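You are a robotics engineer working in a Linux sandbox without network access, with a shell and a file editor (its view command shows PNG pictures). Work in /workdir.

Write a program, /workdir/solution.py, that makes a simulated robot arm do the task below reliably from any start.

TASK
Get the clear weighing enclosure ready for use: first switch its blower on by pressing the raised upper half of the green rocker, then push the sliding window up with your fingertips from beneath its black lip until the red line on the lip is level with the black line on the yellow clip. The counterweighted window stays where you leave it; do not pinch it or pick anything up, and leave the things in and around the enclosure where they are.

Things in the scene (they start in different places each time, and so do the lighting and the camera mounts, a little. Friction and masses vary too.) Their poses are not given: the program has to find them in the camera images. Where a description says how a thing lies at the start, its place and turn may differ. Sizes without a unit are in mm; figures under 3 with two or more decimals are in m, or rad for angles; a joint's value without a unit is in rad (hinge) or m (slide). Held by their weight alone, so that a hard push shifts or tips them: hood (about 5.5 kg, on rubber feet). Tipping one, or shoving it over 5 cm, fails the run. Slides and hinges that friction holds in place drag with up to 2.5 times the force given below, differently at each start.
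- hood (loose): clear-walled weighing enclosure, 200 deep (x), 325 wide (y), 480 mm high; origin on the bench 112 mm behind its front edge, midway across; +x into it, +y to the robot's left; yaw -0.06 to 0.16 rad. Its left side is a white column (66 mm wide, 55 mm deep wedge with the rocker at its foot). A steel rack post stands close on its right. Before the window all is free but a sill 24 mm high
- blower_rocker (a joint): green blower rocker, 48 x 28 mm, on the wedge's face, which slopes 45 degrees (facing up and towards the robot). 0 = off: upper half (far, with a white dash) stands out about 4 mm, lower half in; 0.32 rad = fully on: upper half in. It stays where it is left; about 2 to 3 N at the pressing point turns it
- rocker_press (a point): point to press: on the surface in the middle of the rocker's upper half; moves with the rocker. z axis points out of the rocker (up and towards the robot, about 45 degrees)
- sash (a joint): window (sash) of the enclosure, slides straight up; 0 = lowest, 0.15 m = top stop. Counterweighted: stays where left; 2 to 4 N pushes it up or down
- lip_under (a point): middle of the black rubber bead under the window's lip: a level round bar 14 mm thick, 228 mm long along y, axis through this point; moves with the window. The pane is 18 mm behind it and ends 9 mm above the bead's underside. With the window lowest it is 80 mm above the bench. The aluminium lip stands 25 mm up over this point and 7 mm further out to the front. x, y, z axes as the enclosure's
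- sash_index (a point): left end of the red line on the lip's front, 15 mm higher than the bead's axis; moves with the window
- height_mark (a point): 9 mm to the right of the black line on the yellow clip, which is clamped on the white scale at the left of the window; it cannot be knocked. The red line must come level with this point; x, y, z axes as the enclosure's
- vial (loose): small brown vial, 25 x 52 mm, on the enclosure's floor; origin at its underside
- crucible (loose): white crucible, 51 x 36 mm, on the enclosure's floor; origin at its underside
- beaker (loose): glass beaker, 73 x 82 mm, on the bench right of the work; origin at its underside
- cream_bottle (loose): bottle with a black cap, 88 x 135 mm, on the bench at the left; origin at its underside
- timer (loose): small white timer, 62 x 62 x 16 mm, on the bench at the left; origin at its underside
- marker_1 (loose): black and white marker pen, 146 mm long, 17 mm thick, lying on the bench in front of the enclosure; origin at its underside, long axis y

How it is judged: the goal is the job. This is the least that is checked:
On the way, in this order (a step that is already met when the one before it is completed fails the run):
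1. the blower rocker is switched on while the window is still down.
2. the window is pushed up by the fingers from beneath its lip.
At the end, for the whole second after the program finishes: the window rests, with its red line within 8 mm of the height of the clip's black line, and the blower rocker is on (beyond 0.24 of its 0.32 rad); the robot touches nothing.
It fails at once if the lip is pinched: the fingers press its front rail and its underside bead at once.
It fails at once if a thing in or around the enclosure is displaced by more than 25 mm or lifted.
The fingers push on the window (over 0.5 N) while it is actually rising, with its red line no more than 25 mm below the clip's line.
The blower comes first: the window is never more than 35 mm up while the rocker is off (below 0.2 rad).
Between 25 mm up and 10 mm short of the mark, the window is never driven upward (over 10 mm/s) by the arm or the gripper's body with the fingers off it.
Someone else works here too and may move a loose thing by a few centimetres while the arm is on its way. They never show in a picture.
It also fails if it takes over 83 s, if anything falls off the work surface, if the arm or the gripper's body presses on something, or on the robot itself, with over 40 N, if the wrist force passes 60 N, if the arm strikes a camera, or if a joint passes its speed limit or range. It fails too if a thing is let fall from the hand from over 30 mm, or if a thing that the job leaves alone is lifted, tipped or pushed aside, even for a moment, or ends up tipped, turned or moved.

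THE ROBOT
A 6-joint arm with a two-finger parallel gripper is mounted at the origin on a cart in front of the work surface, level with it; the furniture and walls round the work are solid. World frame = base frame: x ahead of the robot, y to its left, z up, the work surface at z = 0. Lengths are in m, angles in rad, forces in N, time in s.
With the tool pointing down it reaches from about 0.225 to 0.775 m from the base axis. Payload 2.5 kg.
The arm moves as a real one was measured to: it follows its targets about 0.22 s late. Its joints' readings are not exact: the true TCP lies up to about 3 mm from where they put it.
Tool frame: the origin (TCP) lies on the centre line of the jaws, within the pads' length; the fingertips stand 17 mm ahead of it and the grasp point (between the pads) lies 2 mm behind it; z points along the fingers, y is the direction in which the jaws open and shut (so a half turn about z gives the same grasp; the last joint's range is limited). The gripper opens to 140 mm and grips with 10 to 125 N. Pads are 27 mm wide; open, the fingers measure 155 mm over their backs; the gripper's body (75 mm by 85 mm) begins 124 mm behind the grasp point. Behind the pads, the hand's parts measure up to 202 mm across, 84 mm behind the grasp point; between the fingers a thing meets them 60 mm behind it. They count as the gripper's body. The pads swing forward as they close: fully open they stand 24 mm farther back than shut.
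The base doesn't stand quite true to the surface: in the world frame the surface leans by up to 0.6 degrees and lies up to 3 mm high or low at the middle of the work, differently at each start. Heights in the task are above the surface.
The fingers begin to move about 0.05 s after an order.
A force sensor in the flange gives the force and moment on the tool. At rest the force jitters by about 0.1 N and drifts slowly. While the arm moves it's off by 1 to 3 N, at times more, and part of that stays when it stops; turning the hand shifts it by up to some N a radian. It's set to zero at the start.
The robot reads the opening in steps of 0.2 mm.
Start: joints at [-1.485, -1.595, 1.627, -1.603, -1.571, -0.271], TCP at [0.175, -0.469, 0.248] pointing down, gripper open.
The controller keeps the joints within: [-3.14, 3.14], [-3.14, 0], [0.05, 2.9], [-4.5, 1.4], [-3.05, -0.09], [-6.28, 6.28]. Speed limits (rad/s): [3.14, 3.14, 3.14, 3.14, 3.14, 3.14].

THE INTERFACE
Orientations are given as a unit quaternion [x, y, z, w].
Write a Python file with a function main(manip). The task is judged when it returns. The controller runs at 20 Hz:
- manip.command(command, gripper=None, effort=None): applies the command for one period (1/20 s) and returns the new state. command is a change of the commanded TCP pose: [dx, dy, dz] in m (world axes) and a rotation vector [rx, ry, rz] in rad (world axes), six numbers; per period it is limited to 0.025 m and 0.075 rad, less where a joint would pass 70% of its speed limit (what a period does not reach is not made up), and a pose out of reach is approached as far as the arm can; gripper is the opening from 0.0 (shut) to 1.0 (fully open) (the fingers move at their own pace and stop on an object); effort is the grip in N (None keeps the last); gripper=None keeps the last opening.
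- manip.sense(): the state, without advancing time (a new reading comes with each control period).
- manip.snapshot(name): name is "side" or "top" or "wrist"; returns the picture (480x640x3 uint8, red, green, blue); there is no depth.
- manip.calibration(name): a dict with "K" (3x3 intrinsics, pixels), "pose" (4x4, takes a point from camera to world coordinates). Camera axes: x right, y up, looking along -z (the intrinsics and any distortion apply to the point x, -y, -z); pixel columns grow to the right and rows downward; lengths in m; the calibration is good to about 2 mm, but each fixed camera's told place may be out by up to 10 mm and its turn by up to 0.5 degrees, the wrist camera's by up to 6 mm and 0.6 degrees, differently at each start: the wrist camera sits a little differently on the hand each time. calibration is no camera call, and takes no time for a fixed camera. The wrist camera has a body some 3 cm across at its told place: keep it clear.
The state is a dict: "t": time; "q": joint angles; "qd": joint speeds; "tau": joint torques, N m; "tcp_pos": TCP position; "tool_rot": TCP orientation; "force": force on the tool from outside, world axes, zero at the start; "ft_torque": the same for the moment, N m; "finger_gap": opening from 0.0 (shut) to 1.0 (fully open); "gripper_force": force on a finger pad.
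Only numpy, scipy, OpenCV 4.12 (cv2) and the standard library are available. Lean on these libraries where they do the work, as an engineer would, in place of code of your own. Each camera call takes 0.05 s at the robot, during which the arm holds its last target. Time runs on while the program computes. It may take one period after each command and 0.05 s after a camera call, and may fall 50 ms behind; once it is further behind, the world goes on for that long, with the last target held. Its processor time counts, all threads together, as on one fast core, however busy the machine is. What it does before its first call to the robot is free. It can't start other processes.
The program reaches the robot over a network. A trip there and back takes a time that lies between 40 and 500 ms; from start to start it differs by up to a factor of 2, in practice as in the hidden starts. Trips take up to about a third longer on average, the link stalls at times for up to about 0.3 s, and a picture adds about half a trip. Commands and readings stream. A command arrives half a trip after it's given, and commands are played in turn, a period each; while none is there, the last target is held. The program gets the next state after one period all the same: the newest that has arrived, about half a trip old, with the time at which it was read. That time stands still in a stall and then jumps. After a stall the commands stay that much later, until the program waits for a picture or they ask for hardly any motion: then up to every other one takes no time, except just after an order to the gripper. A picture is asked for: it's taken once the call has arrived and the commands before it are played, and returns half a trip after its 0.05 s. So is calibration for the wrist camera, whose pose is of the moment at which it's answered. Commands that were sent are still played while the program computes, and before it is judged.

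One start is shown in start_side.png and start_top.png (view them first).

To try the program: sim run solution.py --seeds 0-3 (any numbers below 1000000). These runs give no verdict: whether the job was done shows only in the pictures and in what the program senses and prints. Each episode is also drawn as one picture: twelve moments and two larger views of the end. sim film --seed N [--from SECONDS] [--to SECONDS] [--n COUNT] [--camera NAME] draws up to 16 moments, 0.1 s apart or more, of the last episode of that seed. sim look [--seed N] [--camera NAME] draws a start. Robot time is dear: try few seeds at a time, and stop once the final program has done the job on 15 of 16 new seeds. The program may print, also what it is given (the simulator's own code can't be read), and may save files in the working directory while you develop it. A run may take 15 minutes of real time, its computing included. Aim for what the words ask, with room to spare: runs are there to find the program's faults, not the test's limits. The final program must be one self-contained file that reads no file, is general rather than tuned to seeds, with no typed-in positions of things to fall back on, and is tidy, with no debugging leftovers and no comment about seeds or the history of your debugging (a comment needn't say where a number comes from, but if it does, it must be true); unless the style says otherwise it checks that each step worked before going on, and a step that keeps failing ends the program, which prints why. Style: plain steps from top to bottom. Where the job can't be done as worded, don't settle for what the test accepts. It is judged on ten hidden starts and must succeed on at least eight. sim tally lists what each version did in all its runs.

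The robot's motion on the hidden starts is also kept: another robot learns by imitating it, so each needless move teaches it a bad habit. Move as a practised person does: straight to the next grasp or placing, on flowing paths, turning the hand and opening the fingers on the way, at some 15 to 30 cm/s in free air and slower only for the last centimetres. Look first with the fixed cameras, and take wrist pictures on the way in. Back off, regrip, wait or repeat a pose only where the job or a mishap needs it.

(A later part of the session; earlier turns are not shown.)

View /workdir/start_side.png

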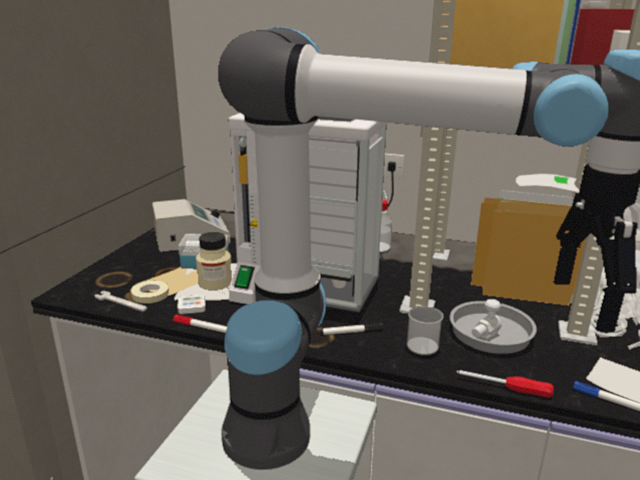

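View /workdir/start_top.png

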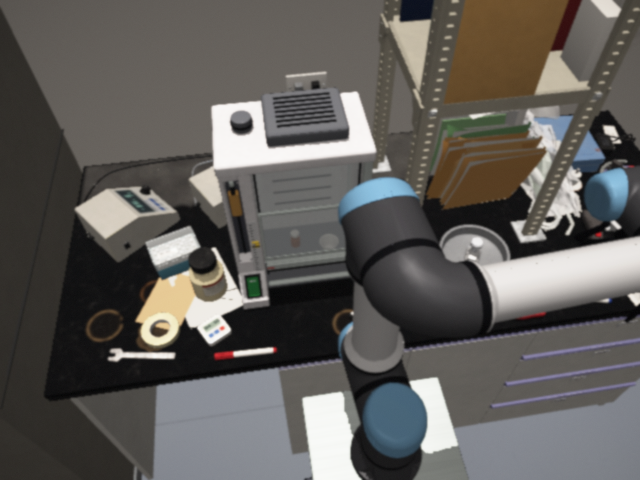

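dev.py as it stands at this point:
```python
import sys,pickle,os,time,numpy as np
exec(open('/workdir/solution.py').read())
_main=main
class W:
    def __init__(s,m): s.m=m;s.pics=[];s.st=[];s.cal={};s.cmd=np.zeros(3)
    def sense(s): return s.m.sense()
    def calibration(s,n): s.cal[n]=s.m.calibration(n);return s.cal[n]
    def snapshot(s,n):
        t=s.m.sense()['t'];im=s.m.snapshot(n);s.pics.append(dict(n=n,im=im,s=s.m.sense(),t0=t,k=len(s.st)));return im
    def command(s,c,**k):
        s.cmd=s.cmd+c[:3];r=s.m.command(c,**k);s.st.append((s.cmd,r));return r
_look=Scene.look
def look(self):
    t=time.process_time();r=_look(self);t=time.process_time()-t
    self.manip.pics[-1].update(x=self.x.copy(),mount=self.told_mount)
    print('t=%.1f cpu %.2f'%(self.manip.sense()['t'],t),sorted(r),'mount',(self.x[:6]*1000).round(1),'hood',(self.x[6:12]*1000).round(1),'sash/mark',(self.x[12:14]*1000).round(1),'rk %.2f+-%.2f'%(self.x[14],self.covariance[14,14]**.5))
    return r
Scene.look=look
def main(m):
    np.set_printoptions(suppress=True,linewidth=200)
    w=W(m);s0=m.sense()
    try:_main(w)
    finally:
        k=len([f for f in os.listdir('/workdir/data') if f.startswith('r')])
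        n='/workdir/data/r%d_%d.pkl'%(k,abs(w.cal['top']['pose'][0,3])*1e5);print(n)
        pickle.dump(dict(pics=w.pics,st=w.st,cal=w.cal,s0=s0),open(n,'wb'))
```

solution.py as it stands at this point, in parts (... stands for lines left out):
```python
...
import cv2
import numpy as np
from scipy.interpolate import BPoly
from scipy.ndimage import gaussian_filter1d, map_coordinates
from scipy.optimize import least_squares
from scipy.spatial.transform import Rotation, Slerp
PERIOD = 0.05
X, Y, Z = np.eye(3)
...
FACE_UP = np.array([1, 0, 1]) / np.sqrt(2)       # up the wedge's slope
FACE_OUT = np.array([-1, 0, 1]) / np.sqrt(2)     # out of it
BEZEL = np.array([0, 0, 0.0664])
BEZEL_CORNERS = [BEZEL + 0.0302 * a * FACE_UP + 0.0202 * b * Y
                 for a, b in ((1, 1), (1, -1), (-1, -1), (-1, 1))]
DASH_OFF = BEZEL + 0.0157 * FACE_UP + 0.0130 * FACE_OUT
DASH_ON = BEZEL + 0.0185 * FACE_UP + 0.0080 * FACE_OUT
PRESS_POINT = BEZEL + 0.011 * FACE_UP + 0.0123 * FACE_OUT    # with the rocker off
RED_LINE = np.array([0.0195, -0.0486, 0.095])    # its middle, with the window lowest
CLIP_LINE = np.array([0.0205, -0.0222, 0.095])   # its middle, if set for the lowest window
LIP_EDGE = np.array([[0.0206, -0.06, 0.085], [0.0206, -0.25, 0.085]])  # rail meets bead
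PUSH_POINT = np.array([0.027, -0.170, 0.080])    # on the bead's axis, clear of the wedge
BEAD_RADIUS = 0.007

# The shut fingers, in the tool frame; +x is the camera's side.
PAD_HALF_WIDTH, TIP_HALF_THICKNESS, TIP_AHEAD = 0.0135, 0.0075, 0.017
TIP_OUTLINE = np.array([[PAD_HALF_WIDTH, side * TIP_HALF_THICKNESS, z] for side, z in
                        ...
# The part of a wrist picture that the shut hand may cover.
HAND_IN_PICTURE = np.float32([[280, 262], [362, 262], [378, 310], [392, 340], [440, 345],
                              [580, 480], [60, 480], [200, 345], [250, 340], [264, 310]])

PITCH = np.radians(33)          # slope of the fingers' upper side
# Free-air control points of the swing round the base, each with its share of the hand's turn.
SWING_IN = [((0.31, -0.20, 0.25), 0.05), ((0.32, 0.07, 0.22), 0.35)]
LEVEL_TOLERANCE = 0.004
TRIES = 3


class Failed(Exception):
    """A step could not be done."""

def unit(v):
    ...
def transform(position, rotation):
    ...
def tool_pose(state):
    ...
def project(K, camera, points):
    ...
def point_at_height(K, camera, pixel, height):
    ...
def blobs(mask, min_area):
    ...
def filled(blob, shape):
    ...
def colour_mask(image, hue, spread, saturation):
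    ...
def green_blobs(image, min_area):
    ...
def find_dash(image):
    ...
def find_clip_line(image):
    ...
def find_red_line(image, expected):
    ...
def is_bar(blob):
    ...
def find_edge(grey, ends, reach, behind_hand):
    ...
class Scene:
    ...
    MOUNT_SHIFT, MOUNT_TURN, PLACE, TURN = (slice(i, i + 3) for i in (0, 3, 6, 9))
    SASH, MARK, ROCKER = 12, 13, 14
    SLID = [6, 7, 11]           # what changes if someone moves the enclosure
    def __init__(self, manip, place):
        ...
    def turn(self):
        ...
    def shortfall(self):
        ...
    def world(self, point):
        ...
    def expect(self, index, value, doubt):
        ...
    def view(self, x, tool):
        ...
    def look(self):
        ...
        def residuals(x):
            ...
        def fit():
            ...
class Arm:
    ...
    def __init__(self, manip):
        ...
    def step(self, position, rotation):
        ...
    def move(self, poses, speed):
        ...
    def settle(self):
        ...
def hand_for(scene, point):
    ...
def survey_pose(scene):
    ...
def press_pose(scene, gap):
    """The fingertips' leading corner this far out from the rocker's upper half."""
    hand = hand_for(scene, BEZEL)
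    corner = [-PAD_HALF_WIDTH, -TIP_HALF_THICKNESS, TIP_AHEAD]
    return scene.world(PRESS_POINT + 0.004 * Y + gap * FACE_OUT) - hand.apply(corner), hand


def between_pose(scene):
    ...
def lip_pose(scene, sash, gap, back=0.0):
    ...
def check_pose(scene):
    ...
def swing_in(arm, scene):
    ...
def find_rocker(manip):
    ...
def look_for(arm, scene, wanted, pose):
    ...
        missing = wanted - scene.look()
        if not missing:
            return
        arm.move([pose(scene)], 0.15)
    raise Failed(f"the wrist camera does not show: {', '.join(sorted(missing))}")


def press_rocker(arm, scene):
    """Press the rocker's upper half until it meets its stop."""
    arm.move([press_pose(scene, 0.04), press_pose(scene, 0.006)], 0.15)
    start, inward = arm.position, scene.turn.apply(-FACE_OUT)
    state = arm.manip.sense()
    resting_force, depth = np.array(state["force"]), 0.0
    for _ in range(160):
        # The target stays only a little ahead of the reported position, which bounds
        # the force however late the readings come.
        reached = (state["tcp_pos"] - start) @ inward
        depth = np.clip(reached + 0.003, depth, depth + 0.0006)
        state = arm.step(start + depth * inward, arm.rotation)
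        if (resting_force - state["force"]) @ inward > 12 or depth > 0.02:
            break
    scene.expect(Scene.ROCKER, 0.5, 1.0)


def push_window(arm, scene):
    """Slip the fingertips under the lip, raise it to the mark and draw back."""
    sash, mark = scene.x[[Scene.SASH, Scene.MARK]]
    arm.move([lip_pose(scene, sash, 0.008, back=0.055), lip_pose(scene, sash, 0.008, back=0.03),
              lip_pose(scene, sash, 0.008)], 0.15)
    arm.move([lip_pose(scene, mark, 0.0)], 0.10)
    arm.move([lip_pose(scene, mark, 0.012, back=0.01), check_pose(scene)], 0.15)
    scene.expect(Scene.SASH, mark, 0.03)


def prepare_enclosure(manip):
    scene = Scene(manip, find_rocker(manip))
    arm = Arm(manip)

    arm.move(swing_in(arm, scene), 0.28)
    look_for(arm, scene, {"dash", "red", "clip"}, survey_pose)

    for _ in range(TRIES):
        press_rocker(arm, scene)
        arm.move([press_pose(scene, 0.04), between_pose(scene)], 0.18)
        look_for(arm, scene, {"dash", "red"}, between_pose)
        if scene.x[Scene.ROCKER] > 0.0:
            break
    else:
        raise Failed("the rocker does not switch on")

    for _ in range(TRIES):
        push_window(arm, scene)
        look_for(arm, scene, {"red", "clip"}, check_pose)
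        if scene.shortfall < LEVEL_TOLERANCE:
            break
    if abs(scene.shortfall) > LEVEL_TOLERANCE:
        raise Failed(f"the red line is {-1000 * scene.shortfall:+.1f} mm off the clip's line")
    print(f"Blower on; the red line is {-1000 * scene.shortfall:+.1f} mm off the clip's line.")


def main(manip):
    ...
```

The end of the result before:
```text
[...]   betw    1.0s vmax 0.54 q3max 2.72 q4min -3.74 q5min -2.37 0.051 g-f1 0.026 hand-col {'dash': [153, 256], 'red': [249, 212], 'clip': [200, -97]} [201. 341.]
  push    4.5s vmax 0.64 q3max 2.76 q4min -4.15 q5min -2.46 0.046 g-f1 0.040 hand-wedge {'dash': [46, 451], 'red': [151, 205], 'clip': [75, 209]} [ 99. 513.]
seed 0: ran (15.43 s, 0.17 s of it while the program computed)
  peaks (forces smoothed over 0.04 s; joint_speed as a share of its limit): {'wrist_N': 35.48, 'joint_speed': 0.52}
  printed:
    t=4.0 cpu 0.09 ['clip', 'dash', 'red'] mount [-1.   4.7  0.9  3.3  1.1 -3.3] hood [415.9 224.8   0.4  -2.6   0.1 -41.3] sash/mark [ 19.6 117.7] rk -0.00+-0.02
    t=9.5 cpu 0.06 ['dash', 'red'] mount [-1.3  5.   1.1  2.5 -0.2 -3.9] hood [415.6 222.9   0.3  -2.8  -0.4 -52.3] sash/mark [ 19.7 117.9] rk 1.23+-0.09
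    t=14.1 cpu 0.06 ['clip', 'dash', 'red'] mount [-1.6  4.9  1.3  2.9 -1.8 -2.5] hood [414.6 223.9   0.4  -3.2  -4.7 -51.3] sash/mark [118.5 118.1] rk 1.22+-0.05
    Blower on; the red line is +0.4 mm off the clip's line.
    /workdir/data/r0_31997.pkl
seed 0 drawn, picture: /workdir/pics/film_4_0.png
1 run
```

```bash
cd /workdir; cat > show.py <<'E'
import pickle,sys,cv2,numpy as np,glob
import solution as S
def load(k): return pickle.load(open(glob.glob(f'data/r{k}_*')[0],'rb'))
def draw(d):
    o=[]
    for p in d['pics']:
        if p['n']!='wrist':continue
        im=p['im'][...,::-1].copy()
        if 'x' in p:
            sc=S.Scene.__new__(S.Scene);sc.K=d['cal']['wrist']['K'];sc.told_mount=p['mount'];pts,ed=sc.view(p['x'],S.tool_pose(p['s']))
            for e in ed.values():cv2.line(im,*[tuple(int(round(a)) for a in b) for b in e],(255,0,0))
            for a in pts.values():cv2.circle(im,tuple(int(round(b)) for b in a),3,(255,255,0))
        o.append(im)
    return o
if __name__=='__main__':
    rows=[draw(load(k)) for k in sys.argv[1:]];n=max(map(len,rows))
    cv2.imwrite('c.png',np.vstack([np.hstack(r+[r[0]*0]*(n-len(r))) for r in rows]))
E
cat > trace.py <<'E'
from show import *
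np.set_printoptions(suppress=True,precision=1,linewidth=200)
d=load(sys.argv[1]);P=[p for p in d['pics'] if p['n']=='wrist'];sc=S.Scene.__new__(S.Scene);sc.x=P[0]['x']
p0=d['s0']['tcp_pos'];n=sc.turn.apply(S.FACE_OUT);ref=S.press_pose(sc,0)[0];f0=d['st'][P[0]['k']+20][1]['force']
for c,s in d['st'][P[0]['k']+20:P[1]['k']-8:2]: print('%.2f cmd %.1f tcp %.1f F %.1f'%(s['t'],(p0+c-ref)@n*1e3,(s['tcp_pos']-ref)@n*1e3,(s['force']-f0)@n),s['force']-f0,'%.3f'%s['finger_gap'])
f0=P[1]['s']['force']
for c,s in d['st'][P[1]['k']:P[2]['k']:3]: print('%.2f'%s['t'],(p0+c)*1e3,s['tcp_pos']*1e3,s['force']-f0)
E
python show.py 0; python trace.py 0
```

View /workdir/c.png

View /workdir/pics/film_4_0.png

```text
5.04 cmd 19.2 tcp 70.0 F 0.0 [0. 0. 0.] 0.000
5.15 cmd 10.4 tcp 55.4 F 0.8 [-1.7  0.3 -0.5] 0.000
5.23 cmd 6.6 tcp 43.9 F -0.3 [ 0.4  0.3 -0.1] 0.000
5.34 cmd 6.0 tcp 29.7 F 0.2 [-0.1  1.1  0.2] 0.000
5.42 cmd 6.0 tcp 20.7 F -0.3 [ 0.   0.6 -0.4] 0.000
5.53 cmd 6.0 tcp 12.7 F -0.5 [ 0.4  0.5 -0.3] 0.000
5.64 cmd 6.0 tcp 8.7 F 0.1 [-0.3  0.9 -0.3] 0.000
5.73 cmd 5.1 tcp 7.2 F 0.1 [0.4 0.4 0.6] 0.000
5.84 cmd 3.9 tcp 6.5 F -0.2 [ 0.3  0.8 -0. ] 0.000
5.94 cmd 3.4 tcp 6.1 F -0.2 [ 0.1  0.8 -0.2] 0.000
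6.04 cmd 2.9 tcp 5.5 F 0.1 [0.1 0.9 0.1] 0.000
6.14 cmd 2.3 tcp 4.7 F -0.0 [-0.1  1.1 -0.1] 0.000
6.23 cmd 1.3 tcp 4.0 F -0.0 [-0.   0.7 -0.1] 0.000
6.34 cmd 0.6 tcp 3.3 F -0.3 [ 0.2  1.  -0.2] 0.000
6.43 cmd -0.0 tcp 2.7 F 0.1 [-0.1  0.9  0.1] 0.000
6.54 cmd -0.6 tcp 1.9 F 0.3 [-0.2  0.9  0.2] 0.000
6.63 cmd -1.5 tcp 1.2 F 0.4 [-0.3  1.2  0.3] 0.000
6.73 cmd -2.2 tcp 0.5 F 0.1 [0.1 1.1 0.2] 0.000
6.83 cmd -2.7 tcp -0.1 F 0.5 [-0.6  1.2  0. ] 0.000
6.94 cmd -3.6 tcp -0.9 F 1.4 [-1.1  1.3  0.9] -0.000
7.03 cmd -4.2 tcp -1.4 F 5.5 [-3.8  0.8  3.9] -0.000
7.15 cmd -4.7 tcp -2.1 F 7.7 [-4.2  1.3  6.6] -0.000
7.22 cmd -5.2 tcp -2.5 F 8.4 [-3.7  1.4  8.1] -0.000
7.34 cmd -5.9 tcp -3.1 F 9.1 [-2.9  0.6  9.9] -0.000
7.42 cmd -6.4 tcp -3.5 F 9.7 [-2.8  0.8 10.9] -0.000
7.55 cmd -6.9 tcp -4.1 F 10.4 [-1.7  0.9 13. ] -0.000
7.64 cmd -7.3 tcp -4.6 F 10.6 [-1.   0.9 13.9] -0.000
7.73 cmd -7.8 tcp -5.0 F 10.9 [-0.5  1.1 14.9] -0.000
7.83 cmd -8.3 tcp -5.5 F 11.4 [ 0.   0.8 16.1] -0.000
7.94 cmd -8.7 tcp -6.0 F 12.8 [-0.5  0.9 17.5] -0.000
8.03 cmd -8.0 tcp -6.3 F 20.7 [-7.5  0.7 21.7] -0.000
8.15 cmd -3.7 tcp -6.6 F 30.3 [-15.7   1.2  27. ] 0.000
8.23 cmd 6.5 tcp -6.8 F 35.4 [-20.1   1.1  29.9] 0.000
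8.34 cmd 19.9 tcp -6.5 F 24.9 [-10.9   0.5  24.3] -0.000
8.44 cmd 29.7 tcp -4.7 F -0.3 [ 0.3  0.9 -0.2] -0.000
8.55 cmd 34.2 tcp 2.1 F -0.9 [ 0.7  1.1 -0.7] -0.000
8.65 cmd 35.4 tcp 11.9 F -0.7 [ 0.6 -0.  -0.4] -0.000
8.75 cmd 35.2 tcp 21.4 F -0.7 [1.2 1.6 0.1] -0.000
9.57 [358.5 167.3 106.9] [358.6 167.6 107. ] [ 0.1 -0.2 -0.1]
9.72 [359.2 163.2 106.9] [358.5 167.5 107. ] [-0.  -0.4 -0. ]
9.86 [361.7 148.5 106.5] [358.6 167.2 106.9] [-0.3 -0.2  0.1]
10.03 [366.  127.2 105.6] [359.1 163.8 106.9] [-0.8  0.9 -0.9]
10.18 [371.5 105.6 103.9] [361.2 153.  106.6] [-0.2  0.3 -0.1]
10.32 [378.8  84.7 101. ] [364.9 135.3 105.8] [0.2 0.2 0.3]
10.47 [389.7  65.9  95.6] [369.9 114.9 104.4] [ 0.6 -0.   0.3]
10.63 [405.9  54.8  85.9] [376.8  93.7 101.8] [ 0.9 -1.5  0.1]
10.78 [418.8  52.8  77.7] [385.8  76.1  97.6] [-0.7 -1.2  0.6]
10.92 [422.4  52.6  75.4] [398.4  63.   90.6] [ 1.  -1.2 -0.6]
11.07 [422.5  52.6  75.7] [411.4  56.1  82.5] [ 0.8 -0.8 -0.8]
11.22 [422.5  52.6  80.7] [419.   53.5  77.5] [ 0.6 -0.8 -0.5]
11.35 [422.5  52.6  93.1] [421.3  52.8  76.3] [-0.2 -0.7 -0.7]
11.53 [422.5  52.6 108.2] [422.2  52.6  79.3] [ 0.3 -0.7 -1.1]
11.65 [422.4  52.7 123.3] [422.3  52.6  86. ] [ 0.6 -2.  -4.2]
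11.82 [422.4  52.7 138.5] [422.5  52.6 100.1] [-1.8 -2.9 -4.9]
11.98 [422.4  52.8 153.7] [422.5  52.6 116.3] [-2.3 -3.6 -4.6]
12.13 [422.4  52.8 168.4] [422.5  52.6 131.2] [-2.8 -4.  -5.1]
12.27 [422.4  52.8 178.6] [422.5  52.6 144.7] [-3.6 -4.3 -5.1]
12.43 [422.4  52.9 181.4] [422.5  52.5 161. ] [-2.7 -4.8 -4.4]
12.57 [421.9  52.9 181.1] [422.4  52.5 171.6] [-1.8 -3.9 -3.8]
12.71 [416.8  57.3 179.4] [422.3  52.6 177.8] [-0.5 -4.  -3.5]
12.88 [407.3  72.1 180.2] [421.8  53.  180. ] [ 1.1 -1.6 -2.7]
13.03 [397.5  91.  183. ] [418.4  56.2 179.8] [ 1.1 -2.2 -0.4]
13.18 [389.1 108.7 186.2] [411.2  66.7 179.7] [ 0.7 -1.2 -0.1]
13.32 [384.7 118.3 188.2] [402.4  82.9 181.3] [ 0.6 -1.7 -0.3]
13.46 [383.9 120.  188.5] [394.8  98.1 183.7] [ 0.2 -0.5  0.2]
13.62 [383.9 120.  188.5] [387.9 112.2 186.6] [ 0.4 -1.2 -0.9]
```

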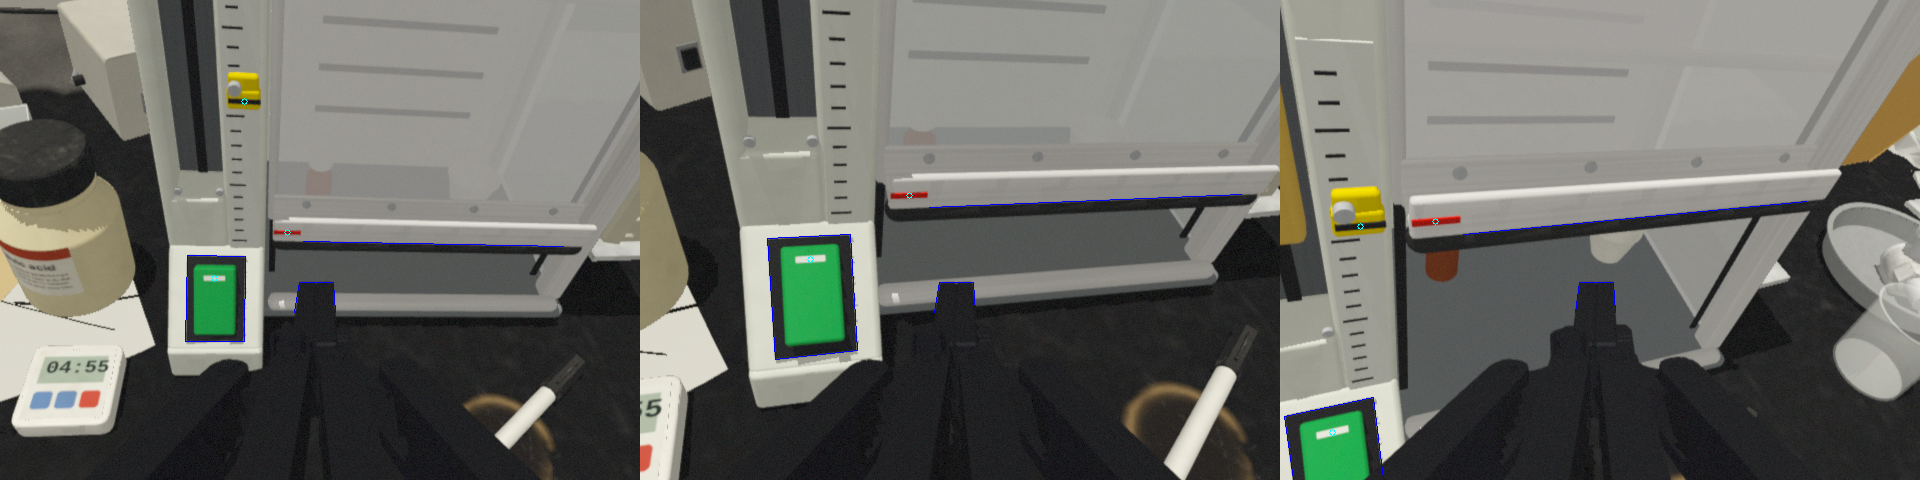

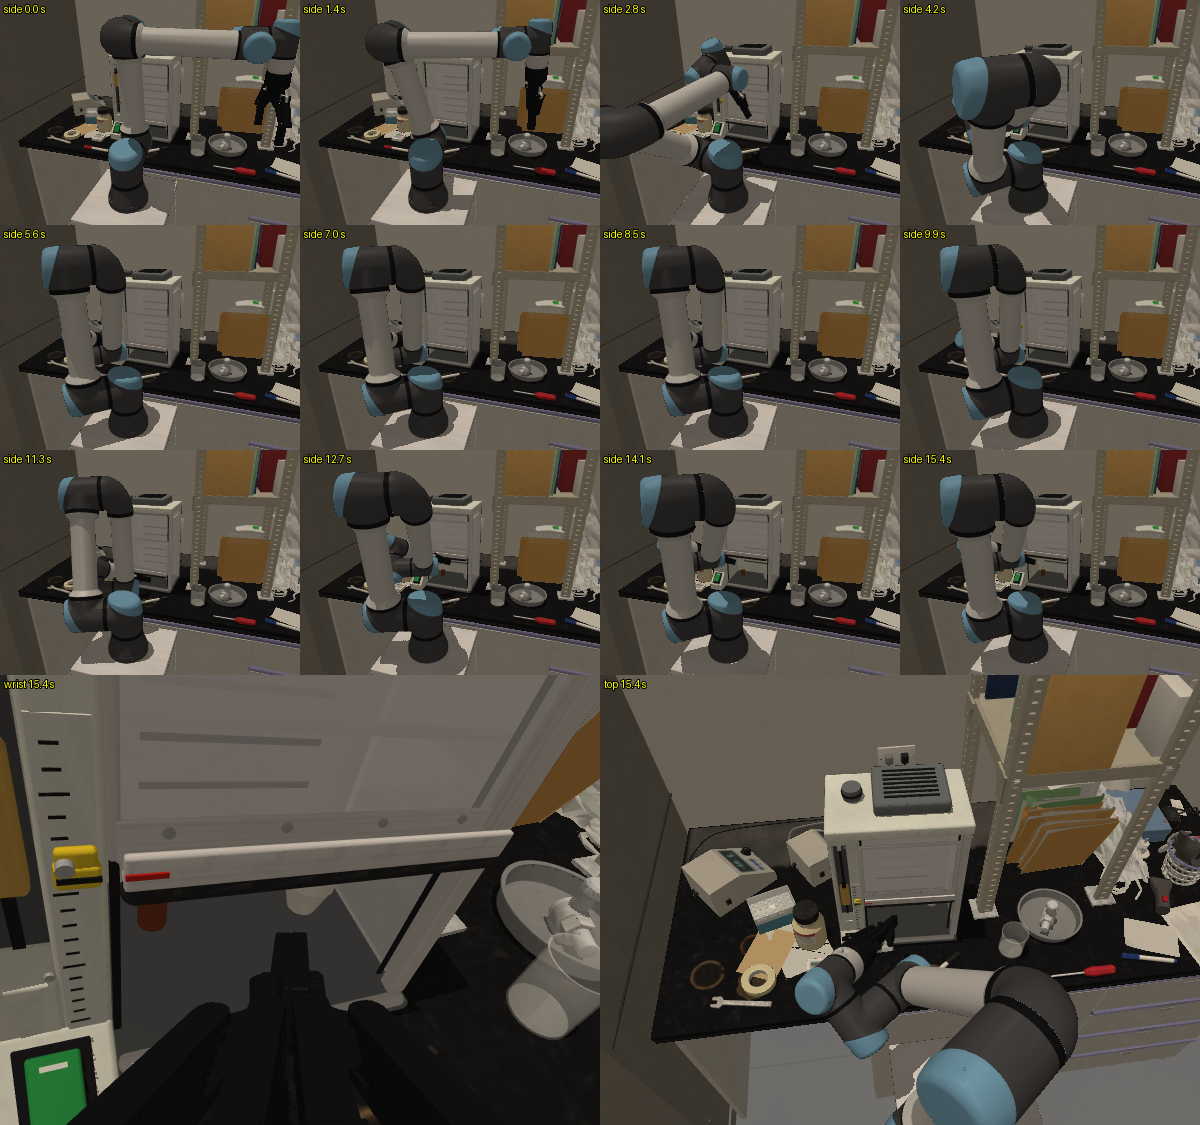

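```bash
cd /workdir; python - <<'E'
s=open('solution.py').read()
a=s.index("def press_rocker");b=s.index("def push_window")
s=s[:a]+'''def press_rocker(arm, scene):
    """Press the rocker's upper half in; return whether it was felt to meet its stop."""
    arm.move([press_pose(scene, 0.04), press_pose(scene, 0.006)], 0.15)
    scene.expect(Scene.ROCKER, 0.5, 1.0)
    start, stroke = arm.position, scene.turn.apply(PRESS_STROKE)
    outward = scene.turn.apply(FACE_OUT)
    state = arm.manip.sense()
    unloaded = untouched = state["force"] @ outward
    depth, lead = 0.0, 0.003
    while depth < 0.02:
        reached, force = (start - state["tcp_pos"]) @ outward, state["force"] @ outward
        if force - unloaded > STOP_FORCE:
            return True
        if reached < 0.001:
            untouched += 0.4 * (force - untouched)
        elif force - untouched > TOUCH_FORCE:
            lead = 0.0013
        # The target keeps only `lead` ahead of the reported position, which bounds the
        # force at the stiff stop however late the readings come.
        depth = np.clip(reached + lead, depth + 0.00002, depth + 0.0007)
        state = arm.step(start + depth * stroke, arm.rotation)
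    return False


'''+s[b:]
s=s.replace("PRESS_POINT = BEZEL + 0.011 * FACE_UP + 0.0123 * FACE_OUT    # with the rocker off\n","PRESS_POINT = BEZEL + 0.012 * FACE_UP + 0.0120 * FACE_OUT    # with the rocker off\nPRESS_STROKE = -FACE_OUT + 0.6 * FACE_UP         # how it moves, per unit of depth\n")
s=s.replace("0.004 * Y + gap * FACE_OUT)","0.004 * Y - gap * PRESS_STROKE)")
s=s.replace("LEVEL_TOLERANCE = 0.004","TOUCH_FORCE, STOP_FORCE = 1.3, 12.0\nLEVEL_TOLERANCE = 0.004")
s=s.replace("arm.move([press_pose(scene, 0.04), press_pose(scene, 0.006)], 0.15)","arm.move([press_pose(scene, 0.03), press_pose(scene, 0.006)], 0.18)")
s=s.replace("press_pose(scene, 0.04), between","press_pose(scene, 0.03), between")
open('solution.py','w').write(s)
E
sim run dev.py --seeds 1-4
```

```text
seed 1: ran (15.75 s, 0.2 s of it while the program computed)
  peaks (forces smoothed over 0.04 s; joint_speed as a share of its limit): {'wrist_N': 24.67, 'joint_speed': 0.53}
  printed:
    t=3.9 cpu 0.10 ['clip', 'dash', 'red'] mount [ 6.6  3.4  2.5  4.1  1.  -6.5] hood [441.2 179.   -1.8  -5.8   0.8 159.5] sash/mark [ 9.5 83.2] rk -0.00+-0.02
    t=10.1 cpu 0.07 ['clip', 'dash', 'red'] mount [ 6.5  3.3  0.5  4.4  8.1 -4.9] hood [441.9 179.2  -4.1  -5.5   1.4 154.1] sash/mark [ 9.5 83.4] rk 1.24+-0.08
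    t=14.4 cpu 0.06 ['clip', 'dash', 'red'] mount [ 6.8  6.4 -0.6 -9.1 10.7 -8.9] hood [442.8 179.   -5.2  -9.9   2.1 142.4] sash/mark [83.3 84. ] rk 1.20+-0.05
    Blower on; the red line is -0.7 mm off the clip's line.
    /workdir/data/r3_31567.pkl
seed 2: ran (16.1 s, 0.18 s of it while the program computed)
  peaks (forces smoothed over 0.04 s; joint_speed as a share of its limit): {'wrist_N': 26.21, 'joint_speed': 0.58}
  printed:
    t=4.1 cpu 0.08 ['clip', 'dash', 'red'] mount [-0.3  4.5  4.4  5.3  3.7 -1.1] hood [446.2 228.1  -2.5  -0.7  -0.2 -34. ] sash/mark [ 15.2 104.3] rk -0.00+-0.02
    t=10.2 cpu 0.06 ['clip', 'dash', 'red'] mount [-0.2  4.8  4.4  4.4  4.3 -0.8] hood [444.9 226.6  -2.3  -0.7  -2.2 -42.4] sash/mark [ 15.4 104.7] rk 1.23+-0.09
    t=14.7 cpu 0.07 ['clip', 'dash', 'red'] mount [-0.3  5.5  4.3  1.3  4.   1.9] hood [444.3 228.2  -2.3  -1.8  -7.  -40.4] sash/mark [105.2 104.8] rk 1.23+-0.05
    Blower on; the red line is +0.3 mm off the clip's line.
    /workdir/data/r4_33768.pkl
seed 3: ran (16.14 s, 0.17 s of it while the program computed)
  peaks (forces smoothed over 0.04 s; joint_speed as a share of its limit): {'wrist_N': 23.77, 'joint_speed': 0.59}
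  printed:
    t=3.9 cpu 0.08 ['clip', 'dash', 'red'] mount [ 0.9  1.9  2.3  2.6  2.7 -3.7] hood [459.3 208.5  -2.6  -3.   -0.6  80.2] sash/mark [ 5.1 82.9] rk -0.00+-0.02
    t=10.4 cpu 0.06 ['clip', 'dash', 'red'] mount [ 0.7  1.9  2.   2.4  1.7 -4. ] hood [459.8 206.8  -3.7  -2.6  -1.4  70.8] sash/mark [ 5.1 83.5] rk 1.20+-0.09
    t=14.8 cpu 0.06 ['clip', 'dash', 'red'] mount [ 0.4  2.6  1.3 -0.7  1.  -1.8] hood [459.1 208.4  -4.   -4.1  -6.2  68.6] sash/mark [84.2 83.6] rk 1.22+-0.05
    Blower on; the red line is +0.6 mm off the clip's line.
    /workdir/data/r1_33257.pkl
seed 4: ran (14.72 s, 0.16 s of it while the program computed)
  peaks (forces smoothed over 0.04 s; joint_speed as a share of its limit): {'wrist_N': 24.48, 'joint_speed': 0.55}
  printed:
    t=3.8 cpu 0.07 ['clip', 'dash', 'red'] mount [ 1.4 -0.5  3.7  0.5  5.4 -6.3] hood [461.2 194.9  -1.7  -5.7   0.6 -21.4] sash/mark [15.5 79.9] rk 0.00+-0.02
    t=9.2 cpu 0.06 ['clip', 'dash', 'red'] mount [ 1.3 -0.1  5.  -0.9  4.9 -7.6] hood [460.2 192.6  -1.1  -6.7   0.5 -38.5] sash/mark [15.7 80.3] rk 1.27+-0.09
    t=13.4 cpu 0.06 ['clip', 'dash', 'red'] mount [ 1.  -0.2  5.2 -0.7  3.9 -7. ] hood [459.6 193.9  -0.9  -7.6  -1.  -39.4] sash/mark [80.  80.2] rk 1.23+-0.05
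    Blower on; the red line is -0.3 mm off the clip's line.
    /workdir/data/r2_31550.pkl
seed 1 drawn, picture: /workdir/pics/film_8_1.png
seed 2 drawn, picture: /workdir/pics/film_8_2.png
seed 3 drawn, picture: /workdir/pics/film_8_3.png
seed 4 drawn, picture: /workdir/pics/film_8_4.png
4 run
```

```bash
cd /workdir; python show.py 3 4 1 2; python trace.py 3 | head -60;python trace.py 1 | head -48
```

View /workdir/c.png

```text
4.97 cmd 10.7 tcp 64.9 F 0.0 [0. 0. 0.] 0.000
5.07 cmd 6.7 tcp 47.4 F -0.2 [-0.1  0.8 -0.2] 0.000
5.16 cmd 6.0 tcp 32.9 F -0.3 [ 0.2  0.7 -0. ] 0.000
5.27 cmd 6.0 tcp 19.7 F -1.5 [ 0.8  1.7 -1. ] 0.000
5.36 cmd 5.9 tcp 12.9 F -0.8 [ 0.6  0.8 -0.4] 0.000
5.47 cmd 5.9 tcp 8.8 F -0.3 [ 0.1  1.1 -0.1] 0.000
5.57 cmd 5.1 tcp 7.2 F -0.5 [0.7 1.5 0.2] 0.000
5.67 cmd 3.7 tcp 6.4 F -0.2 [-0.   1.5 -0.1] 0.000
5.76 cmd 3.2 tcp 6.1 F 0.0 [-0.3  1.3 -0.1] 0.000
5.85 cmd 2.9 tcp 5.5 F -0.0 [-0.2  1.1 -0.1] 0.000
5.97 cmd 1.9 tcp 4.4 F 0.3 [-0.7  1.5 -0.1] 0.000
6.07 cmd 1.0 tcp 3.7 F -0.2 [-0.   1.3 -0.1] 0.000
6.16 cmd 0.4 tcp 3.2 F -0.4 [-0.   1.3 -0.4] 0.000
6.26 cmd -0.1 tcp 2.4 F 0.0 [-0.5  1.7 -0.2] 0.000
6.37 cmd -0.9 tcp 1.5 F -0.2 [-0.6  1.2 -0.6] 0.000
6.46 cmd -1.8 tcp 0.9 F 0.0 [-0.5  1.5 -0.3] 0.000
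6.57 cmd -2.5 tcp 0.2 F -0.6 [ 0.3  1.7 -0.4] 0.000
6.65 cmd -3.2 tcp -0.5 F -0.5 [ 0.3  1.6 -0.2] 0.000
6.77 cmd -4.0 tcp -1.3 F -0.2 [0.2 1.1 0.1] 0.000
6.88 cmd -4.7 tcp -2.1 F 2.4 [-2.8  1.8  0.9] -0.000
6.94 cmd -4.8 tcp -2.6 F 2.4 [-2.5  1.8  1.2] -0.000
7.06 cmd -4.8 tcp -3.4 F 2.6 [-2.5  1.2  1.4] -0.000
7.17 cmd -5.1 tcp -4.1 F 2.9 [-2.8  1.1  1.5] -0.000
7.27 cmd -5.5 tcp -4.4 F 3.0 [-2.7  0.9  1.7] -0.000
7.38 cmd -5.8 tcp -4.6 F 3.2 [-3.   1.   1.8] -0.000
7.47 cmd -6.0 tcp -4.9 F 3.4 [-3.   0.9  2. ] -0.000
7.54 cmd -6.3 tcp -5.1 F 3.4 [-3.2  1.   1.8] -0.000
7.67 cmd -6.7 tcp -5.5 F 3.1 [-2.8  0.8  1.8] -0.000
7.76 cmd -6.9 tcp -5.8 F 3.1 [-2.6  0.8  1.9] -0.000
7.86 cmd -7.2 tcp -6.0 F 2.9 [-2.5  0.9  1.8] -0.000
7.97 cmd -7.5 tcp -6.4 F 2.8 [-2.2  0.7  1.9] -0.000
8.05 cmd -7.8 tcp -6.6 F 3.0 [-2.6  1.1  1.8] -0.000
8.17 cmd -8.1 tcp -7.0 F 2.9 [-2.4  1.   1.8] -0.000
8.27 cmd -8.3 tcp -7.3 F 3.2 [-3.1  1.   1.5] -0.000
8.36 cmd -8.7 tcp -7.5 F 5.7 [-5.6  0.6  2.7] -0.000
8.47 cmd -9.0 tcp -7.8 F 9.4 [-9.6  1.1  4. ] -0.000
8.57 cmd -9.2 tcp -8.0 F 13.3 [-13.7   1.3   5.4] -0.000
8.67 cmd -8.6 tcp -8.3 F 17.4 [-18.    1.7   7.1] -0.000
8.76 cmd -4.9 tcp -8.5 F 20.9 [-21.5   1.8   8.6] -0.000
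8.87 cmd 3.7 tcp -8.6 F 22.6 [-23.2   1.8   9.3] -0.000
8.95 cmd 15.0 tcp -8.1 F 12.9 [-13.4   1.5   5.3] -0.000
9.07 cmd 24.2 tcp -5.1 F -1.5 [ 1.4  1.5 -0.5] -0.000
9.17 cmd 29.8 tcp 1.3 F -1.2 [ 1.   1.6 -0.5] -0.000
9.28 cmd 32.7 tcp 10.7 F -0.9 [ 0.3  2.5 -0.6] -0.000
9.36 cmd 33.9 tcp 17.7 F -0.4 [ 0.2  1.  -0.2] -0.000
10.18 [396.5 111.5 104.9] [396.5 111.8 105. ] [0.  0.3 0.3]
10.32 [398.1 107.6 104.4] [396.5 111.6 105. ] [0.  0.3 0.2]
10.47 [403.9  93.8 102.4] [396.7 111.2 104.9] [0.2 0.6 0.2]
10.62 [412.8  73.9  99.2] [398.3 107.3 104.4] [ 0.2  0.5 -0.6]
10.78 [422.9  54.1  95.1] [403.3  95.8 102.7] [-0.   1.9  0.1]
10.92 [434.7  35.4  89.9] [410.   81.4 100.2] [-0.2  1.2  0.2]
11.07 [449.3  19.9  82.4] [419.9  61.8  96.3] [-1.   0.8  1.1]
11.22 [467.3  12.8  71.8] [431.1  43.3  91.5] [-0.6  0.7  0.1]
11.38 [480.1  13.5  63.5] [444.9  27.4  84.8] [0.3 0.9 0.5]
11.52 [483.7  14.   61.1] [460.   18.1  76.2] [ 0.3 -0.1 -0.1]
11.68 [483.8  14.   61.5] [474.1  14.7  67.4] [ 0.2 -0.  -0.8]
11.80 [483.8  14.1  66.6] [480.   14.2  63.5] [-0.   0.5 -0.4]
11.97 [483.8  14.1  79.1] [482.9  14.   62.2] [ 0.1  0.1 -0.2]
12.12 [483.8  14.2  94.4] [483.5  14.   65.5] [ 0.4  0.7 -0.9]
12.27 [483.8  14.3 109.7] [483.7  14.1  74.5] [ 0.1  0.3 -4.6]
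4.94 cmd 10.6 tcp 62.5 F 0.0 [0. 0. 0.] 0.000
5.03 cmd 6.6 tcp 47.7 F -1.2 [ 1.3 -0.  -0.4] 0.000
5.13 cmd 6.0 tcp 32.7 F -1.1 [ 1.6 -0.  -0. ] 0.000
5.23 cmd 6.0 tcp 20.8 F -0.6 [ 1.1 -0.4  0.3] 0.000
5.33 cmd 5.9 tcp 13.1 F -0.8 [1.4 0.1 0.4] 0.000
5.42 cmd 5.9 tcp 9.3 F -0.2 [0.9 0.1 0.6] 0.000
5.53 cmd 5.2 tcp 7.3 F -0.5 [1.1 0.2 0.5] 0.000
5.62 cmd 3.8 tcp 6.5 F -0.6 [ 1.2 -0.1  0.4] 0.000
5.73 cmd 3.3 tcp 6.1 F 0.1 [ 1.  -0.1  1.1] 0.000
5.83 cmd 2.8 tcp 5.5 F -0.5 [ 1.3 -0.3  0.6] 0.000
5.93 cmd 2.1 tcp 4.6 F -0.5 [1.  0.3 0.4] 0.000
6.04 cmd 1.2 tcp 3.8 F 0.0 [0.6 0.2 0.6] 0.000
6.14 cmd 0.5 tcp 3.2 F -0.3 [0.8 0.3 0.4] 0.000
6.22 cmd -0.1 tcp 2.7 F 0.4 [0.3 0.2 0.9] 0.000
6.34 cmd -0.8 tcp 1.7 F -0.1 [0.9 0.1 0.7] 0.000
6.44 cmd -1.6 tcp 1.0 F -0.0 [0.8 0.2 0.8] 0.000
6.54 cmd -2.3 tcp 0.4 F 0.3 [0.6 0.3 1. ] 0.000
6.64 cmd -3.0 tcp -0.4 F 0.4 [0.6 0.6 1.1] 0.000
6.73 cmd -3.8 tcp -1.1 F 0.1 [0.8 0.5 1. ] 0.000
6.84 cmd -4.4 tcp -1.8 F 0.2 [0.3 0.2 0.6] 0.000
6.94 cmd -5.2 tcp -2.5 F 0.3 [0.1 0.1 0.6] 0.000
7.04 cmd -5.7 tcp -3.3 F 3.7 [-3.4 -0.4  1.8] -0.000
7.13 cmd -5.8 tcp -3.9 F 3.6 [-3.2 -0.4  1.9] -0.000
7.24 cmd -5.8 tcp -4.6 F 3.6 [-2.6 -0.3  2.4] -0.000
7.32 cmd -6.2 tcp -5.0 F 4.0 [-3.3 -0.2  2.4] -0.000
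7.44 cmd -6.3 tcp -5.4 F 4.1 [-3.3 -0.2  2.5] -0.000
7.54 cmd -6.8 tcp -5.6 F 4.1 [-3.1 -0.3  2.7] -0.000
7.64 cmd -7.0 tcp -5.8 F 4.1 [-3.3 -0.5  2.4] -0.000
7.73 cmd -7.3 tcp -6.1 F 4.1 [-2.8 -0.5  2.9] -0.000
7.83 cmd -7.6 tcp -6.5 F 3.8 [-2.9 -0.3  2.5] -0.000
7.94 cmd -7.9 tcp -6.8 F 4.2 [-3.1 -0.4  2.8] -0.000
8.03 cmd -8.2 tcp -7.0 F 4.0 [-2.9 -0.4  2.8] -0.000
8.13 cmd -8.5 tcp -7.3 F 4.2 [-3.1 -0.6  2.7] -0.000
8.24 cmd -8.8 tcp -7.7 F 3.7 [-3.  -0.4  2.2] -0.000
8.34 cmd -9.1 tcp -8.0 F 3.8 [-3.  -0.6  2.4] -0.000
8.44 cmd -9.4 tcp -8.3 F 3.7 [-2.9 -0.3  2.4] -0.000
8.53 cmd -9.7 tcp -8.6 F 3.6 [-3.  -0.5  2. ] -0.000
8.62 cmd -10.0 tcp -8.8 F 3.5 [-3.3 -0.   1.7] -0.000
8.74 cmd -10.3 tcp -9.2 F 7.4 [-7.   0.2  3.4] -0.000
8.84 cmd -10.6 tcp -9.4 F 11.6 [-11.4   0.1   5. ] -0.000
8.94 cmd -10.0 tcp -9.6 F 15.7 [-15.5   0.2   6.9] -0.000
9.04 cmd -6.3 tcp -9.9 F 20.5 [-20.2   0.3   8.9] -0.000
9.13 cmd 2.3 tcp -9.9 F 21.5 [-21.3   0.    9.1] -0.000
9.23 cmd 13.9 tcp -9.3 F 8.2 [-7.6 -0.1  3.9] -0.000
9.34 cmd 23.6 tcp -6.1 F -0.6 [1.  0.  0.1] -0.000
9.43 cmd 29.8 tcp -0.1 F -0.2 [0.9 0.7 0.7] -0.000
9.54 cmd 33.0 tcp 9.6 F -0.4 [1.5 0.2 1. ] -0.000
9.63 cmd 34.2 tcp 17.6 F 0.0 [0.6 0.8 0.7] -0.000
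```

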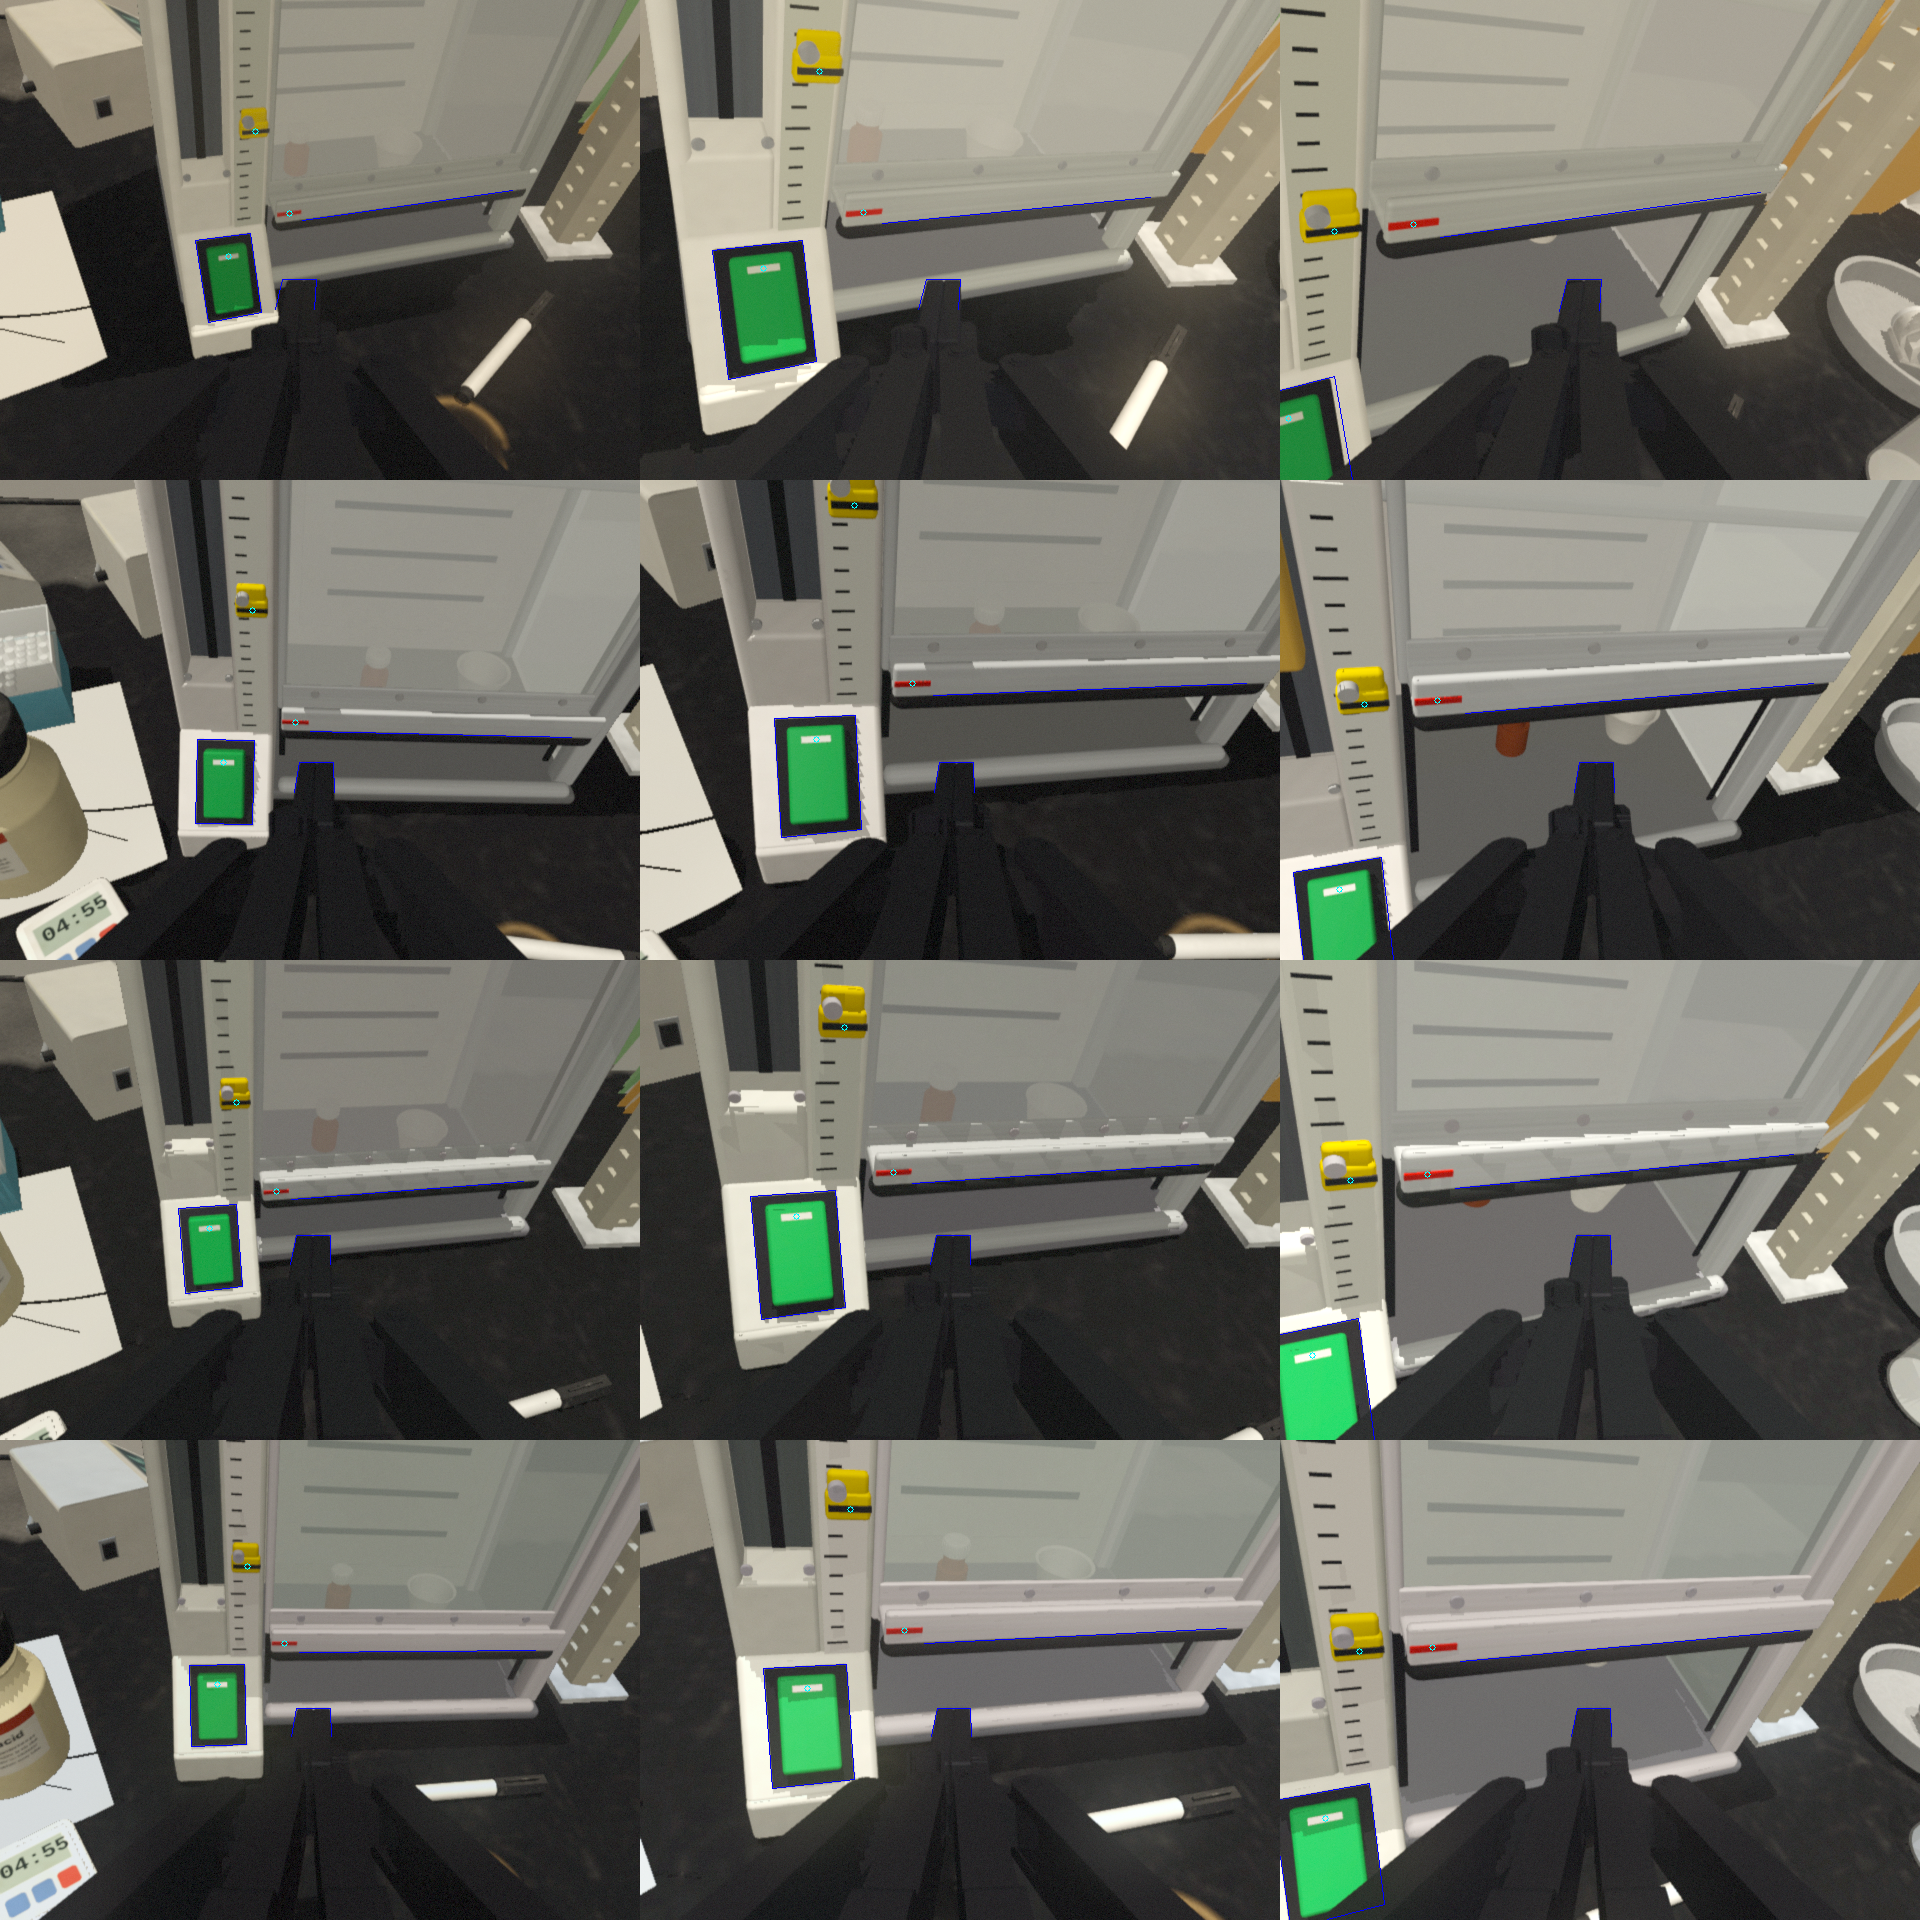

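```bash
cd /workdir; cat > ba3.py <<'E'
from show import *
from scipy.optimize import least_squares
np.set_printoptions(suppress=True,precision=1,linewidth=200)
runs=[]
for k in sys.argv[1:]:
    d=load(k);P=[p for p in d['pics'] if p['n']=='wrist'];sc=S.Scene.__new__(S.Scene);sc.K=d['cal']['wrist']['K'];sc.told_mount=P[0]['mount'];obs=[]
    c=d['cal']['top'];print(k,'top-wrist',(S.point_at_height(c['K'],c['pose'],S.green_blobs(d['pics'][0]['im'],60)[0].mean(0),.0744)-P[0]['x'][6:9])[:2]*1e3,sc.told_mount[:3,3]*1e3)
    for i,p in enumerate(P):
        T=S.tool_pose(p['s']);pts,ed=sc.view(p['x'],T);g=cv2.cvtColor(p['im'],7).astype('f')
        lm=dict(dash=S.find_dash(p['im']),clip=S.find_clip_line(p['im']),red=S.find_red_line(p['im'],pts['red']))
        lm={a:b for a,b in lm.items() if b is not None and b[0]>25}
        obs.append((T,lm,{n:S.find_edge(g,e,4,n[0]!='tip') for n,e in ed.items()}))
    runs.append((sc,obs,np.r_[P[1]['x'][:14],P[2]['x'][12]]))
m0=np.array([.0664,.0302,.0202,.0157,.013,.0191,.007,.0195,-.0486,.0205,-.0222,.0206,.085])
def setm(m):
    U,N,Y=S.FACE_UP,S.FACE_OUT,S.Y;B=np.array([0,0,m[0]]);S.BEZEL_CORNERS=[B+m[1]*a*U+m[2]*b*Y for a,b in((1,1),(1,-1),(-1,-1),(-1,1))]
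    S.DASH_OFF=B+m[3]*U+m[4]*N;S.DASH_ON=B+m[5]*U+m[6]*N;S.RED_LINE=np.array([m[7],m[8],.095]);S.CLIP_LINE=np.array([m[9],m[10],.095]);S.LIP_EDGE=np.array([[m[11],-.06,m[12]],[m[11],-.25,m[12]]])
def f(z):
    setm(z[:13]);r=[(z[:13]-m0)/.002]
    for j,(sc,obs,_) in enumerate(runs):
        v=z[13+j*15:28+j*15];r+=[v[:3]/.003,v[3:6]/.006,[v[8]/.002],v[9:11]/.006]
        for i,(T,lm,ep) in enumerate(obs):
            x=v.copy();x[14]=i>0
            if i==2:x[12]=v[14]
            pts,ed=sc.view(x,T);r+=[(pts[n]-p)/.4 for n,p in lm.items()]
            for n,p in ep.items():
                a=S.unit(ed[n][1]-ed[n][0]);r.append((p-ed[n][0])@[a[1],-a[0]])
    return np.concatenate(r)
s=least_squares(f,np.concatenate([m0]+[r[2] for r in runs]),loss='soft_l1',x_scale=.001,max_nfev=20)
print(s.x[:13]*1e3,np.sqrt(np.diag(np.linalg.inv(s.jac.T@s.jac)))[:13]*1e3,s.x[13:].reshape(-1,15)*1e3,np.std(s.fun),sep='\n')
E
python ba3.py 0 1 2 3 4
```

```text
0 top-wrist [-1.  -8.2] [  80.3    5.3 -207.3]
1 top-wrist [ -8.6 -10.6] [  80.3    5.3 -207.3]
2 top-wrist [-25.9  -6. ] [  80.3    5.3 -207.3]
3 top-wrist [-20.9   9.3] [  80.3    5.3 -207.3]
4 top-wrist [ 0.2 -2.8] [  80.3    5.3 -207.3]
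[ 65.1  29.7  19.8  15.5  13.4  19.1   8.2  20.3 -47.7  20.6 -21.   28.4  78.1]
[1.4 0.1 0.  0.2 1.4 0.1 0.6 0.8 0.2 0.5 0.2 2.4 2.5]
[[ -4.5   6.2   0.2  -3.  -14.3   3.2 412.8 221.5   3.9  -8.1  -2.2 -49.5  17.4 115.  114.2]
 [ -3.3   3.1  -3.1  -3.6 -15.1  11.6 459.1 203.4  -3.3 -17.7  -7.9  72.2   2.7  80.7  80.2]
 [ -3.5   0.5   3.5  -3.7 -15.6   6.2 457.6 189.9   1.3 -22.    0.6 -34.6  13.6  77.3  76.1]
 [  1.2   5.1  -1.4  -3.1 -13.5   3.6 440.3 176.7  -2.2 -18.2   6.5 145.2   7.3  80.6  79.8]
 [ -3.2   7.6   0.8  -8.4  -7.9  14.1 442.4 224.4  -0.8  -9.8   0.9 -35.4  12.9 101.5 100.8]]
0.7384666702315142
```

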